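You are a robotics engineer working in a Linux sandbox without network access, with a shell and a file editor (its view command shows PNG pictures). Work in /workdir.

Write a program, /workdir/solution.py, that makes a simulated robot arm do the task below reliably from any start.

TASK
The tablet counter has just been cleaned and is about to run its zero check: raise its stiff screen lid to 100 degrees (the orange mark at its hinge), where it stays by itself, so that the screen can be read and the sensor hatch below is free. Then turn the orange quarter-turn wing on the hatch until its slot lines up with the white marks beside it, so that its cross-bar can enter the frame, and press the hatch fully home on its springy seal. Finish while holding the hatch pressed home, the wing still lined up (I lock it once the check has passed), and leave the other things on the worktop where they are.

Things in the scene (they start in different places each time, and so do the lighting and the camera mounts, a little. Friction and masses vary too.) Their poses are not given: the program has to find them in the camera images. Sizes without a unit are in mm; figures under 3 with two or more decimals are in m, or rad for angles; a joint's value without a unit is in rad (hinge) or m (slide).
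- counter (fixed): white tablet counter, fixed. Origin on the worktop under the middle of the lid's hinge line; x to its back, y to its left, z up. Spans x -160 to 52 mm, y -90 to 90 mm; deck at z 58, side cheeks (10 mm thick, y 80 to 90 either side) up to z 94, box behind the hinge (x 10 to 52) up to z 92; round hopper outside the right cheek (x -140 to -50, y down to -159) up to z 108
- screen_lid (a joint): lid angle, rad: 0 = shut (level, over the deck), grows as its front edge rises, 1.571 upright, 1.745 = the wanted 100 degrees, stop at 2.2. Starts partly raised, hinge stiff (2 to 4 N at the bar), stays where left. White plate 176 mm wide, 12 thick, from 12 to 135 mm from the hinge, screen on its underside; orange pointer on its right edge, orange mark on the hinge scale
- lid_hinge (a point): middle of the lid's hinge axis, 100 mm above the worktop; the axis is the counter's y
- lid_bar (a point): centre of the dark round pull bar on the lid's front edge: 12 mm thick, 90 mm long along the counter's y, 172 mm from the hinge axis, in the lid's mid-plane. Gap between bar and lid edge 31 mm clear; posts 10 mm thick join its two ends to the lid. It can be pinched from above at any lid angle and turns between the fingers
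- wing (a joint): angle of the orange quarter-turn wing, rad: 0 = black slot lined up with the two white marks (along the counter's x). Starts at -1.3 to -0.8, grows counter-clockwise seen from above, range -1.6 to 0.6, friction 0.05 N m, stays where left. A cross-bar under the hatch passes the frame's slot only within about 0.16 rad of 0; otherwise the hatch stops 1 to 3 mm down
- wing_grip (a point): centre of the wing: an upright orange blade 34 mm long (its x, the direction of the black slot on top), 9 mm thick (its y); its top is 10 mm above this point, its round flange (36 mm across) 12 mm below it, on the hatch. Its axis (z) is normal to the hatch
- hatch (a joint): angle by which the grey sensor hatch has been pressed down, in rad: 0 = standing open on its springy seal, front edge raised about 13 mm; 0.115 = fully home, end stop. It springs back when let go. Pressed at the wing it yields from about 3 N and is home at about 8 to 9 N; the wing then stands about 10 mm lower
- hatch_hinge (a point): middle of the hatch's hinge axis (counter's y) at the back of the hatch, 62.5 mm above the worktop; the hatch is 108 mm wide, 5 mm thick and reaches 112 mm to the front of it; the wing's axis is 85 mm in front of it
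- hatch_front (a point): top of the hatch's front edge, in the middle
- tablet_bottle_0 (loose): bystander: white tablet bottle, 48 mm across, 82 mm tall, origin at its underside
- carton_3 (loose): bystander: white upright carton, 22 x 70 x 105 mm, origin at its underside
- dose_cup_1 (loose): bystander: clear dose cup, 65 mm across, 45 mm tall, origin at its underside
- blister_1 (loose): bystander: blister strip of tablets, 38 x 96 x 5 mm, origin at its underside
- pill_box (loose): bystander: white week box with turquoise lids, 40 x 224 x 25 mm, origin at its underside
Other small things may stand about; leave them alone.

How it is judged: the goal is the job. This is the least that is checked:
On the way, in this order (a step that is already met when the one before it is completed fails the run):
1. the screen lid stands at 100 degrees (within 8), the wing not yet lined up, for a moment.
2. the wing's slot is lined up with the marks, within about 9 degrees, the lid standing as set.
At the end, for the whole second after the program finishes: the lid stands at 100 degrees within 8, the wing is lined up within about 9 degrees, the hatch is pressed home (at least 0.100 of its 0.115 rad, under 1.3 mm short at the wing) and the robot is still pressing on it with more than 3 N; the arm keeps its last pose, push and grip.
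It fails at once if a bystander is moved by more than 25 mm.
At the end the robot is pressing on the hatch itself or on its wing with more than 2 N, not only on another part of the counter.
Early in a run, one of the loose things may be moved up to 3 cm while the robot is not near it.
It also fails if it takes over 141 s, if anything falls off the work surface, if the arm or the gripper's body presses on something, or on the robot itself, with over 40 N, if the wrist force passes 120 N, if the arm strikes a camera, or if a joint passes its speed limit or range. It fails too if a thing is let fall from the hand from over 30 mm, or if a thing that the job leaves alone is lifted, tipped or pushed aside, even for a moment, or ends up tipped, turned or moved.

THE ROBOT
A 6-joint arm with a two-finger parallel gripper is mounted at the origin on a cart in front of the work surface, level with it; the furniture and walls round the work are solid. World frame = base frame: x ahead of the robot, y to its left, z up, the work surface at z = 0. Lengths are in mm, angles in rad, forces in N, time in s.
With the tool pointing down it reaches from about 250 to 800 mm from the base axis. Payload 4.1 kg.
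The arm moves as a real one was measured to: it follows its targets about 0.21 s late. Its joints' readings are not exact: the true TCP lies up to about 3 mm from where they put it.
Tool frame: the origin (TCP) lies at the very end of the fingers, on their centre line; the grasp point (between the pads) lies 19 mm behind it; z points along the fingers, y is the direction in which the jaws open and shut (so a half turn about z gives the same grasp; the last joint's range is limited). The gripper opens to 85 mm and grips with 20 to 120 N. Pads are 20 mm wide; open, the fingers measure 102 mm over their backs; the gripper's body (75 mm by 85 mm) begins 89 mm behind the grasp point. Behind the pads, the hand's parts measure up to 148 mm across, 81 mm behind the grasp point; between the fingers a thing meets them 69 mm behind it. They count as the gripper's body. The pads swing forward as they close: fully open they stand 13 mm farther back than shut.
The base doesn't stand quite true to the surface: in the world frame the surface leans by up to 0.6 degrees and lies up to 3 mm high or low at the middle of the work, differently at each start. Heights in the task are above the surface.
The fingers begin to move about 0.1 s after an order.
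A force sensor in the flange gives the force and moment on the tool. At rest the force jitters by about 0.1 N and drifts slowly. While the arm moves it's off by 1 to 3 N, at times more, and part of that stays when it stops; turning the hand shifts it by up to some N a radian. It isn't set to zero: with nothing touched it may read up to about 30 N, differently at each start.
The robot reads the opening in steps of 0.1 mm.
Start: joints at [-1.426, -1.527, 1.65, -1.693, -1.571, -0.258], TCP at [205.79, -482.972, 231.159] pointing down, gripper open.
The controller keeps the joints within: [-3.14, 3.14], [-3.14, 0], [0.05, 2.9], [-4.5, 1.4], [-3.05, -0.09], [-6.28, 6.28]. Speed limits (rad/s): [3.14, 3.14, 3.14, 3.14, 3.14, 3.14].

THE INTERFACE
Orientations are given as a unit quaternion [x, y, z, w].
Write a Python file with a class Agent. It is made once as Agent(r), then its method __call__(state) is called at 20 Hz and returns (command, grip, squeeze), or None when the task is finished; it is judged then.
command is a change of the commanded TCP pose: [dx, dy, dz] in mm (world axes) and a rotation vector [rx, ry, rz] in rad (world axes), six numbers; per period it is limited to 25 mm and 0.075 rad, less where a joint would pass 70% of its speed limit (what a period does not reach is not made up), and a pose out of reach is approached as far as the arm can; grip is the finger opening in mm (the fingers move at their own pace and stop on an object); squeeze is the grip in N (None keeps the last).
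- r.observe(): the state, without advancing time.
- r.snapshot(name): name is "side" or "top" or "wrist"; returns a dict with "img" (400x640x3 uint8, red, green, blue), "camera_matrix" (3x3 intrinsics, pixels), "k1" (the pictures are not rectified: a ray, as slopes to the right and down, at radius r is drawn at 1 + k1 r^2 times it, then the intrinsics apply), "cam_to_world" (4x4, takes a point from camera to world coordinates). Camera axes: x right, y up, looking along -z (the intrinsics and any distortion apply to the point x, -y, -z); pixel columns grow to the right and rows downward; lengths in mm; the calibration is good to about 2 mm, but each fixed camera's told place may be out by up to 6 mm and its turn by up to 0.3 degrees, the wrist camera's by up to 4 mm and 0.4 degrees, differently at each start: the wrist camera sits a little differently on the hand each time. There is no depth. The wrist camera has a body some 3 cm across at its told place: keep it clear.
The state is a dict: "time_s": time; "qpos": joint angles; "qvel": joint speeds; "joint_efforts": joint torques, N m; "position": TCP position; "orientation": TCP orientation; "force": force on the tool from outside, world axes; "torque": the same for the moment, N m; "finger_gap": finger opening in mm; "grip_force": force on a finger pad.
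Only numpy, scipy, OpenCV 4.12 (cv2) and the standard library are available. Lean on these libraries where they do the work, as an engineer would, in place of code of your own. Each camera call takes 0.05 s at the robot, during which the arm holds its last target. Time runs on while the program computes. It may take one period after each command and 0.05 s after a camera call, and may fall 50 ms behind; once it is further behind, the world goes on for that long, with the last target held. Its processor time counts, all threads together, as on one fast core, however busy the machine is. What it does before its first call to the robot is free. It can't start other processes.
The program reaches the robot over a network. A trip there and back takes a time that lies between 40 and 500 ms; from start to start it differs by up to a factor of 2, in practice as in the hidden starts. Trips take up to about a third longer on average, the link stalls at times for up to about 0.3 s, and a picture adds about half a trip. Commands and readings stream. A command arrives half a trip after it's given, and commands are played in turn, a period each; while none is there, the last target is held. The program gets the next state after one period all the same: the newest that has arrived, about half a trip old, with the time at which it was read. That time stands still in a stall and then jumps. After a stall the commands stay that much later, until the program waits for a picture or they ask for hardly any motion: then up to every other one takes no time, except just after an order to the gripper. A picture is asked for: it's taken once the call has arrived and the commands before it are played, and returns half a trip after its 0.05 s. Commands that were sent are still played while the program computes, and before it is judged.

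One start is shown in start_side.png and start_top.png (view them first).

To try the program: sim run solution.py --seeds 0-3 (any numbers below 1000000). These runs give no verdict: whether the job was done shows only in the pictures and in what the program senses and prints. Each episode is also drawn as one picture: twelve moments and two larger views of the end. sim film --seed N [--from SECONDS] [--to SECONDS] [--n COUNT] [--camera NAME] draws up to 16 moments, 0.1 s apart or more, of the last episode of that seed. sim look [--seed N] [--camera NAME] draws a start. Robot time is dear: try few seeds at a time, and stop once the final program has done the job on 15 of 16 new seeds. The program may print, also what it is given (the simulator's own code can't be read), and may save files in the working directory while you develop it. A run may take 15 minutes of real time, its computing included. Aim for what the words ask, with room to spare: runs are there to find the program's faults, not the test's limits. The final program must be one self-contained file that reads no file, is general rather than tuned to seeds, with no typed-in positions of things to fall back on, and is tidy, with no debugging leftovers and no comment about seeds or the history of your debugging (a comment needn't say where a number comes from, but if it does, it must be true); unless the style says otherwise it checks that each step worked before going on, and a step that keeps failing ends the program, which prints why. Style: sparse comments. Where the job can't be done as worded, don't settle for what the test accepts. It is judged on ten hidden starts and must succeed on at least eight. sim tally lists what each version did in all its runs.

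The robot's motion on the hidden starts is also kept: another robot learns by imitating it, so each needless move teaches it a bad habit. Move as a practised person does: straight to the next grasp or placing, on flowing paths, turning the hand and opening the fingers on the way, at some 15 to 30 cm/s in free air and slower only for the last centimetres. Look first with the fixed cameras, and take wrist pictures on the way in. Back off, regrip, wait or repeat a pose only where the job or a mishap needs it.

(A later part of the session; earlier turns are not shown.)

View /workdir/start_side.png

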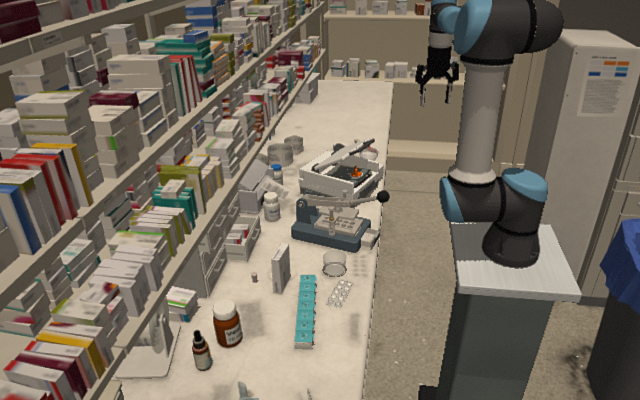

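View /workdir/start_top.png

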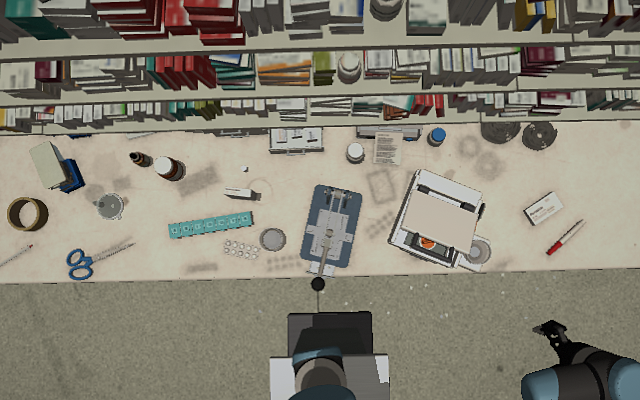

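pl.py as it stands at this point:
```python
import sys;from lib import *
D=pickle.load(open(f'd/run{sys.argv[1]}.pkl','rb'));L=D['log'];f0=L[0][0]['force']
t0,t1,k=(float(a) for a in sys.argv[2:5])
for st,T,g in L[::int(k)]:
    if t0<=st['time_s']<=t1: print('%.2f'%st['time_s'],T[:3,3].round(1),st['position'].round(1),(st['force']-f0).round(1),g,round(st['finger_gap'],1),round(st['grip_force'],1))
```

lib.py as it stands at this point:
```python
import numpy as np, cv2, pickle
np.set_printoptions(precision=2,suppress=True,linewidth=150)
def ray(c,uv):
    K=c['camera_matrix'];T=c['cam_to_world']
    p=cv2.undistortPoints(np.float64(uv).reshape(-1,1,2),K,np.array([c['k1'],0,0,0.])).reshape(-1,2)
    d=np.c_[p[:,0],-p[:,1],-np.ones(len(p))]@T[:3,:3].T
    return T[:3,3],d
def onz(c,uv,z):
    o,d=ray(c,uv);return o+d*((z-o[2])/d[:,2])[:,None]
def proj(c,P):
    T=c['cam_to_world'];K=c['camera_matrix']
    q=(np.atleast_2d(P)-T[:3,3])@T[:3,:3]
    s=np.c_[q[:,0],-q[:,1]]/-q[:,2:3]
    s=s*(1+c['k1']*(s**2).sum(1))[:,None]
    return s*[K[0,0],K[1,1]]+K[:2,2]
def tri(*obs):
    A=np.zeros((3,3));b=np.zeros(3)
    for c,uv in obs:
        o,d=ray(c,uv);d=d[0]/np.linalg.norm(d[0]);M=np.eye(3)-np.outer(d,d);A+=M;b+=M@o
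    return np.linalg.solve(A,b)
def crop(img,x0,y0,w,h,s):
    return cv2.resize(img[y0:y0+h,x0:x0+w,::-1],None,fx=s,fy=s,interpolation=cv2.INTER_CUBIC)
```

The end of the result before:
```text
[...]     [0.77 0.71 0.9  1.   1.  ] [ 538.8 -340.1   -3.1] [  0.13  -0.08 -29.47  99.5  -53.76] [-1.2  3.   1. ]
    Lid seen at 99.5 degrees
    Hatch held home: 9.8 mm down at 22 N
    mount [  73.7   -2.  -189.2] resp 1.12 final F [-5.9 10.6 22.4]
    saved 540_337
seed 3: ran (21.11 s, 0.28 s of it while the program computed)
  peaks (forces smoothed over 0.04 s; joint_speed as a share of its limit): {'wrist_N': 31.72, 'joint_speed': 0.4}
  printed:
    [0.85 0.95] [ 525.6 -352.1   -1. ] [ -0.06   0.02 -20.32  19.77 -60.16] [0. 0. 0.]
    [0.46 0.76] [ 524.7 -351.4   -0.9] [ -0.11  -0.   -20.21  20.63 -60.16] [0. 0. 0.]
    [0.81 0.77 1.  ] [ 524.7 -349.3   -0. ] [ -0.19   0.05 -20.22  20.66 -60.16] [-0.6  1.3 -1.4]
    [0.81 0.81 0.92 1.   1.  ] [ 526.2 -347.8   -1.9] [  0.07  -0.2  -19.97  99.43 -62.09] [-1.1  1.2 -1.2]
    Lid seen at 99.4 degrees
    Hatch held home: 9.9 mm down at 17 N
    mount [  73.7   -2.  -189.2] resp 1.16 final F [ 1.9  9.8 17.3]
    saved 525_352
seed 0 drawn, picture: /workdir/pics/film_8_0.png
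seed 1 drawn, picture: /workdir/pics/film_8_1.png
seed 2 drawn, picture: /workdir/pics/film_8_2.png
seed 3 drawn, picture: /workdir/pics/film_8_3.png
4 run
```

View /workdir/pics/film_8_3.png

```bash
cd /workdir; python3 pl.py 525_352 4.5 18.5 3; python3 -c "
from lib import *
import glob
ims=[crop(pickle.load(open(f,'rb'))['shots'][-1]['img'],200,130,240,170,4) for f in sorted(glob.glob('d/run*_*.pkl'))]
cv2.imwrite('m.png',np.vstack([np.hstack(ims[:2]),np.hstack(ims[2:4])]))"
```

View /workdir/m.png

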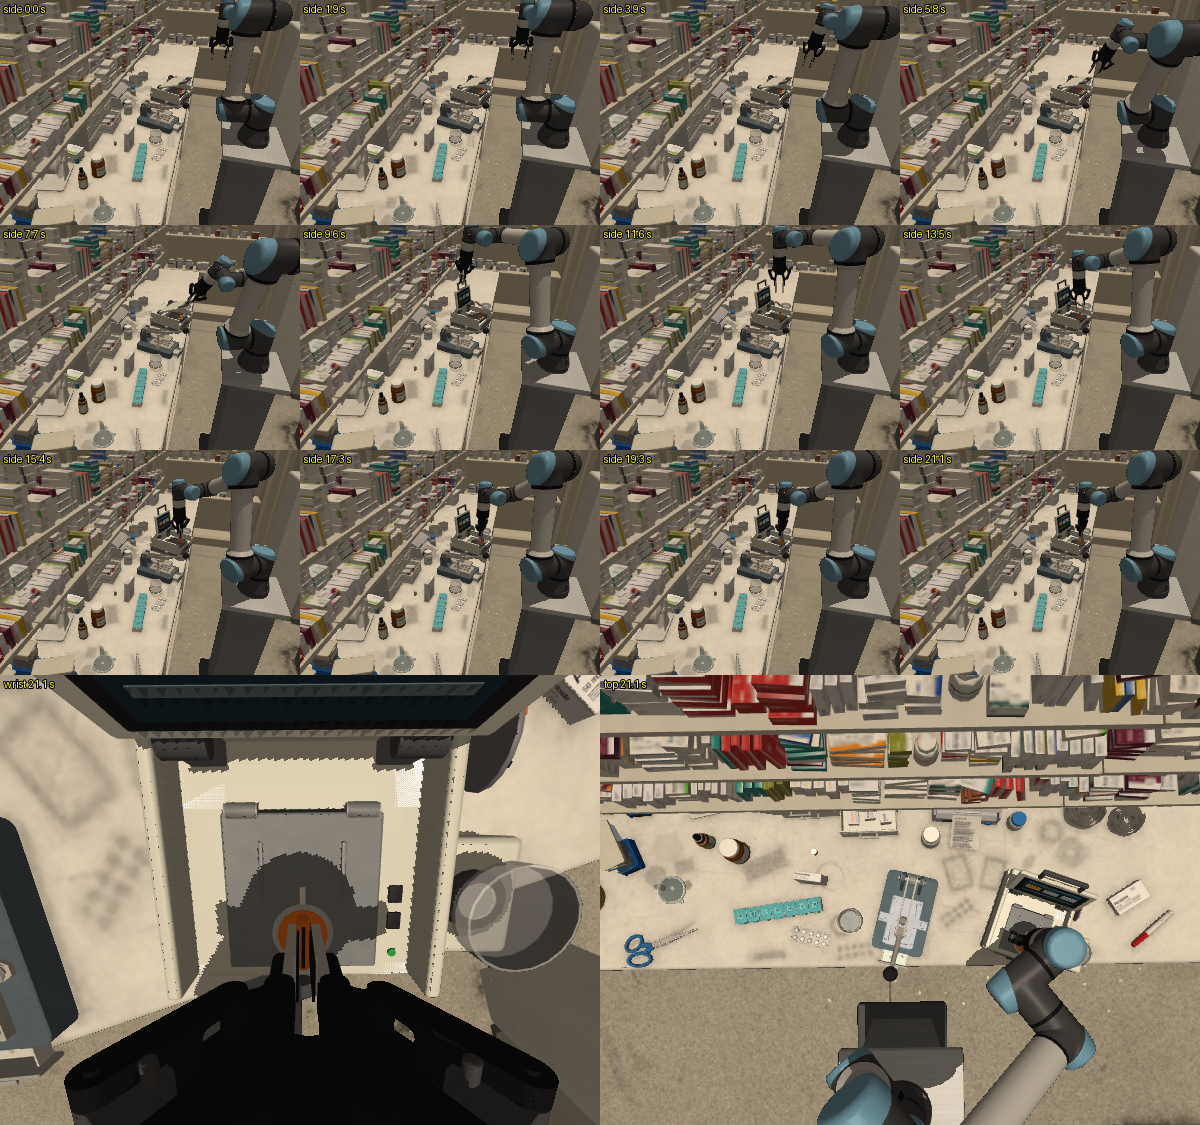

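```text
4.85 [ 346.4 -284.8  209.8] [ 341.7 -283.9  219.1] [-0.2 -0.8  0. ] 36.0 36.0 0.0
5.00 [ 355.2 -287.2  193.2] [ 341.8 -283.7  219.1] [-0.3 -0.9 -0.2] 36.0 36.0 0.0
5.13 [ 366.4 -290.7  173.3] [ 341.8 -283.7  219.1] [ 0.1 -1.3  0.2] 36.0 36.0 0.0
5.33 [ 376.7 -294.3  156.2] [ 341.8 -283.7  219.1] [ 0.2 -0.8  0.2] 36.0 36.0 0.0
5.48 [ 382.4 -296.4  147.2] [ 342.3 -283.8  218.2] [-0.  -1.3  0.7] 36.0 36.0 0.0
5.61 [ 382.8 -296.5  146.6] [ 344.6 -284.5  213.8] [ 0.3 -1.   1.1] 30.75 36.0 0.0
5.77 [ 382.8 -296.5  146.6] [ 351.5 -286.6  200.8] [-0.2 -0.8  1.4] 22.875 36.0 0.0
5.93 [ 382.8 -296.5  146.6] [ 362.3 -290.3  181.1] [ 0.3 -0.1  0.8] 15.0 36.0 0.0
6.08 [ 382.8 -296.5  146.6] [ 371.8 -293.4  164.5] [ 0.2 -1.4  0.4] 0.0 36.0 0.0
6.22 [ 382.8 -296.5  146.6] [ 378.9 -295.5  152.5] [-0.5 -1.  -0.2] 0.0 36.0 0.0
6.38 [ 382.8 -296.5  146.6] [ 381.8 -296.3  148. ] [ 0.3 -0.9  0.4] 0.0 28.5 0.0
6.53 [ 382.8 -296.5  146.6] [ 382.5 -296.5  146.9] [-0.3 -0.8  1.1] 0.0 20.6 0.0
6.66 [ 382.8 -296.5  146.6] [ 382.7 -296.5  146.7] [-1.1  0.3  1.2] 0.0 14.5 1.0
6.82 [ 383.9 -296.9  149.6] [ 382.1 -296.4  146.1] [-17.3   8.8   8.4] 0.0 10.4 22.7
6.95 [ 387.4 -298.2  158.4] [ 382.2 -296.4  146.1] [-17.8   9.4   8.1] 0.0 10.4 22.7
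7.11 [ 393.7 -300.4  171.9] [ 382.1 -296.4  146.1] [-17.8   9.3   8.4] 0.0 10.4 22.7
7.26 [ 403.8 -304.1  188.7] [ 382.1 -296.4  146.1] [-17.6   9.2   8.2] 0.0 10.4 22.7
7.39 [ 418.2 -309.4  206.7] [ 382.2 -296.3  146.1] [-16.4   8.2   5.6] 0.0 10.4 22.4
7.57 [ 436.8 -316.1  223.8] [ 383.2 -296.7  149. ] [-16.8   7.5   2.4] 0.0 10.4 22.3
7.63 [ 458.4 -324.   237.9] [ 384.2 -297.1  151.6] [-18.2   9.    3.2] 0.0 10.4 22.5
7.84 [ 481.5 -332.5  247.9] [ 388.8 -298.9  162.7] [-27.7  14.2   9.6] 0.0 10.4 23.4
8.03 [ 503.9 -340.7  253.4] [ 398.2 -302.4  179.6] [-19.8  12.    9.9] 0.0 10.4 23.0
8.18 [ 523.8 -348.   255.3] [ 411.3 -307.2  197.6] [-12.8   7.6   6.7] 0.0 10.4 22.6
8.32 [ 539.5 -353.8  254.8] [ 426.7 -313.   214.3] [-6.8  6.2  4.2] 0.0 10.4 21.9
8.40 [ 550.1 -357.7  253.5] [ 436.2 -316.5  222.4] [-8.7  6.1  7. ] 0.0 10.4 22.2
8.60 [ 555.  -359.5  252.6] [ 464.  -326.6  240.1] [-4.7  4.9  4. ] 0.0 10.4 21.5
8.77 [ 555.3 -359.7  252.6] [ 487.9 -335.3  249.4] [-3.9  4.8  3.3] 0.0 10.4 21.3
8.91 [ 555.3 -359.7  252.6] [ 507.9 -342.5  253.7] [-2.8  3.5  2.9] 36.0 10.4 21.1
9.06 [ 555.3 -359.7  252.6] [ 526.5 -349.2  255.1] [-2.2  3.7  2.9] 36.0 10.4 21.0
9.23 [ 555.3 -359.7  252.6] [ 542.7 -355.   254.4] [-1.9  2.4  2.6] 36.0 10.4 20.9
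9.38 [ 555.3 -359.7  252.6] [ 550.5 -357.8  253.3] [-2.3  1.9  2.6] 36.0 10.4 20.9
9.51 [ 555.3 -359.7  252.6] [ 553.8 -359.   252.9] [-1.7  1.6  3.3] 36.0 10.4 20.9
9.65 [ 555.2 -359.6  253.2] [ 554.9 -359.5  252.7] [ 0.2 -1.2 -0.5] 36.0 18.9 0.0
9.82 [ 553.3 -358.8  262.9] [ 555.2 -359.6  252.6] [ 0.1 -0.9 -0.2] 36.0 36.0 0.0
9.92 [ 546.5 -356.   280.7] [ 555.3 -359.7  252.6] [ 0.1 -1.   0. ] 36.0 36.0 0.0
10.07 [ 531.7 -349.6  299.5] [ 555.3 -359.7  252.6] [ 0.3 -0.7 -0.1] 36.0 36.0 0.0
10.24 [ 508.2 -339.4  310.4] [ 555.3 -359.6  252.6] [ 0.5 -1.  -0. ] 36.0 36.0 0.0
10.39 [ 480.1 -327.   306.2] [ 555.2 -359.6  253. ] [ 0.  -0.7 -0.4] 36.0 36.0 0.0
10.57 [ 453.9 -315.6  283.9] [ 553.6 -359.   259.9] [ 0.4 -0.6 -1.1] 36.0 36.0 0.0
10.70 [ 435.5 -307.5  247.5] [ 549.4 -357.3  272.2] [ 1.1 -1.3 -0.8] 36.0 36.0 0.0
10.86 [ 426.4 -303.5  206.9] [ 537.7 -352.3  290.3] [ 1.5 -0.6 -0.4] 36.0 36.0 0.0
11.02 [ 423.9 -302.4  175.1] [ 517.1 -343.5  304.2] [ 1.  -1.2  0.5] 36.0 36.0 0.0
11.13 [ 423.7 -302.3  163.1] [ 497.5 -335.1  306.5] [ 1.  -0.7  0. ] 36.0 36.0 0.0
12.31 [ 423.5 -303.6  156.8] [ 423.7 -302.3  163.3] [ 0.5 -0.4 -0.2] 36.0 36.0 0.0
12.46 [ 422.6 -306.3  139.3] [ 423.7 -302.3  163.2] [ 0.2 -0.7 -0.2] 36.0 36.0 0.0
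12.57 [ 420.9 -308.4  115.7] [ 423.7 -302.3  163.1] [ 0.1 -0.4 -0. ] 36.0 36.0 0.0
12.74 [ 419.  -308.9   93.9] [ 423.7 -302.3  163.1] [-0.1 -0.4 -0.1] 36.0 36.0 0.0
12.91 [ 417.8 -308.6   81.8] [ 423.7 -302.5  162.4] [ 0.5  0.1 -0. ] 36.0 36.0 0.0
13.04 [ 417.7 -308.5   80.9] [ 423.6 -303.6  156.9] [ 0.3 -0.2  0.5] 30.0 36.0 0.0
13.17 [ 417.7 -308.5   80.9] [ 423.  -305.4  145.5] [-0.  -0.3 -0.4] 21.0 36.0 0.0
13.34 [ 417.7 -308.5   80.9] [ 421.9 -307.6  126.8] [-0.2 -0.6  1. ] 12.0 36.0 0.0
13.51 [ 417.7 -308.5   80.9] [ 420.1 -308.7  104.3] [ 0.6 -0.  -0.7] 0.0 36.0 0.0
13.64 [ 417.7 -308.5   80.9] [ 418.6 -308.6   90.3] [ 0.7 -0.4 -0.5] 0.0 36.0 0.0
13.77 [ 417.7 -308.5   80.9] [ 418.  -308.6   84. ] [-0.6 -1.1 -0.1] 0.0 30.5 0.0
13.94 [ 417.7 -308.5   80.9] [ 417.7 -308.5   81.5] [-0.1 -0.4 -0.2] 0.0 20.6 0.0
14.10 [ 417.7 -308.5   80.9] [ 417.7 -308.6   81. ] [-0.2 -0.2  0.1] 0.0 10.7 0.0
14.23 [ 417.7 -308.5   80.9] [ 418.1 -308.5   81.1] [2.9 0.6 1.1] 0.0 6.6 33.4
14.36 [ 417.7 -308.5   80.9] [ 418.1 -308.5   81.1] [2.5 0.4 1.7] 0.0 6.6 33.4
14.51 [ 417.7 -308.5   80.9] [ 418.  -308.5   81.1] [2.7 0.6 1.4] 0.0 6.6 33.4
14.71 [ 417.7 -308.5   80.9] [ 418.1 -308.5   81.1] [2.5 0.4 1.4] 0.0 6.6 33.4
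14.83 [ 417.7 -308.5   80.9] [ 418.  -308.5   81.1] [2.  0.4 1.6] 0.0 6.6 33.4
15.00 [ 417.7 -308.5   80.9] [ 418.1 -308.5   81.1] [2.5 0.4 1.3] 0.0 6.6 33.4
15.10 [ 417.7 -308.5   80.9] [ 418.1 -308.5   81.1] [ 3.  -0.1  1.8] 0.0 6.6 33.4
15.21 [ 417.7 -308.5   80.9] [ 418.1 -308.6   81.1] [3.3 0.5 1.1] 0.0 6.6 33.4
15.46 [ 417.7 -308.5   80.8] [ 418.4 -308.5   81.1] [ 5.8  0.7 -0.4] 0.0 6.6 33.3
15.59 [ 417.5 -308.5   80. ] [ 418.5 -308.4   81.1] [ 6.6  1.1 -0.8] 0.0 6.6 33.2
15.76 [ 417.1 -308.3   78.2] [ 418.6 -308.3   81.1] [ 8.3  1.8 -1.1] 0.0 6.6 33.2
15.91 [ 416.7 -308.2   75.9] [ 418.7 -308.2   81.1] [ 8.8  2.9 -1.1] 0.0 6.6 33.2
16.06 [ 416.3 -308.    73.6] [ 418.8 -308.2   81.1] [ 8.2  3.2 -1.2] 0.0 6.6 33.2
16.21 [ 416.1 -307.9   71.6] [ 418.8 -308.1   81. ] [9.1 3.8 0. ] 0.0 6.6 33.3
16.31 [ 415.9 -307.9   70.4] [ 418.8 -308.1   80.9] [8.7 4.5 1.1] 0.0 6.6 33.4
16.48 [ 415.9 -307.9   70.1] [ 418.5 -308.    79.7] [8. 5. 2.] 0.0 6.6 33.5
16.62 [ 415.9 -307.9   70.1] [ 418.2 -307.8   78.1] [7.1 5.6 3.5] 0.0 6.6 33.6
16.77 [ 415.9 -307.9   70.1] [ 417.7 -307.7   76. ] [6.3 6.1 4.9] 0.0 6.6 33.7
16.92 [ 415.9 -307.9   70.1] [ 417.4 -307.6   73.9] [5.4 7.2 6.5] 0.0 6.6 33.8
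17.07 [ 415.9 -307.9   70.1] [ 417.1 -307.4   72.1] [5.2 7.3 7.5] 0.0 6.6 33.9
17.24 [ 415.9 -307.9   70.1] [ 417.  -307.5   71.3] [ 4.   8.7 14.3] 0.0 6.6 34.5
17.41 [ 415.9 -307.9   70.1] [ 417.  -307.6   71.2] [ 3.2  9.7 17.1] 0.0 6.6 34.8
17.52 [ 415.9 -307.9   70.1] [ 417.1 -307.6   71.2] [ 3.1 10.  17.2] 0.0 6.6 34.8
17.65 [ 415.9 -307.9   70.1] [ 417.  -307.6   71.2] [ 3.3  9.9 17.4] 0.0 6.6 34.8
17.81 [ 415.9 -307.9   70.1] [ 417.  -307.6   71.2] [ 2.9 10.2 17.3] 0.0 6.6 34.8
17.99 [ 415.9 -307.9   70.1] [ 417.  -307.6   71.2] [ 2.8 10.1 17.5] 0.0 6.6 34.8
18.13 [ 415.9 -307.9   70.1] [ 417.  -307.5   71.2] [ 3.1  9.8 17.5] 0.0 6.6 34.8
18.31 [ 415.9 -307.9   70.1] [ 417.  -307.6   71.2] [ 3.1  9.8 17.6] 0.0 6.6 34.8
18.41 [ 415.9 -307.9   70.1] [ 417.  -307.5   71.2] [ 2.9  9.8 17.8] 0.0 6.6 34.8
```

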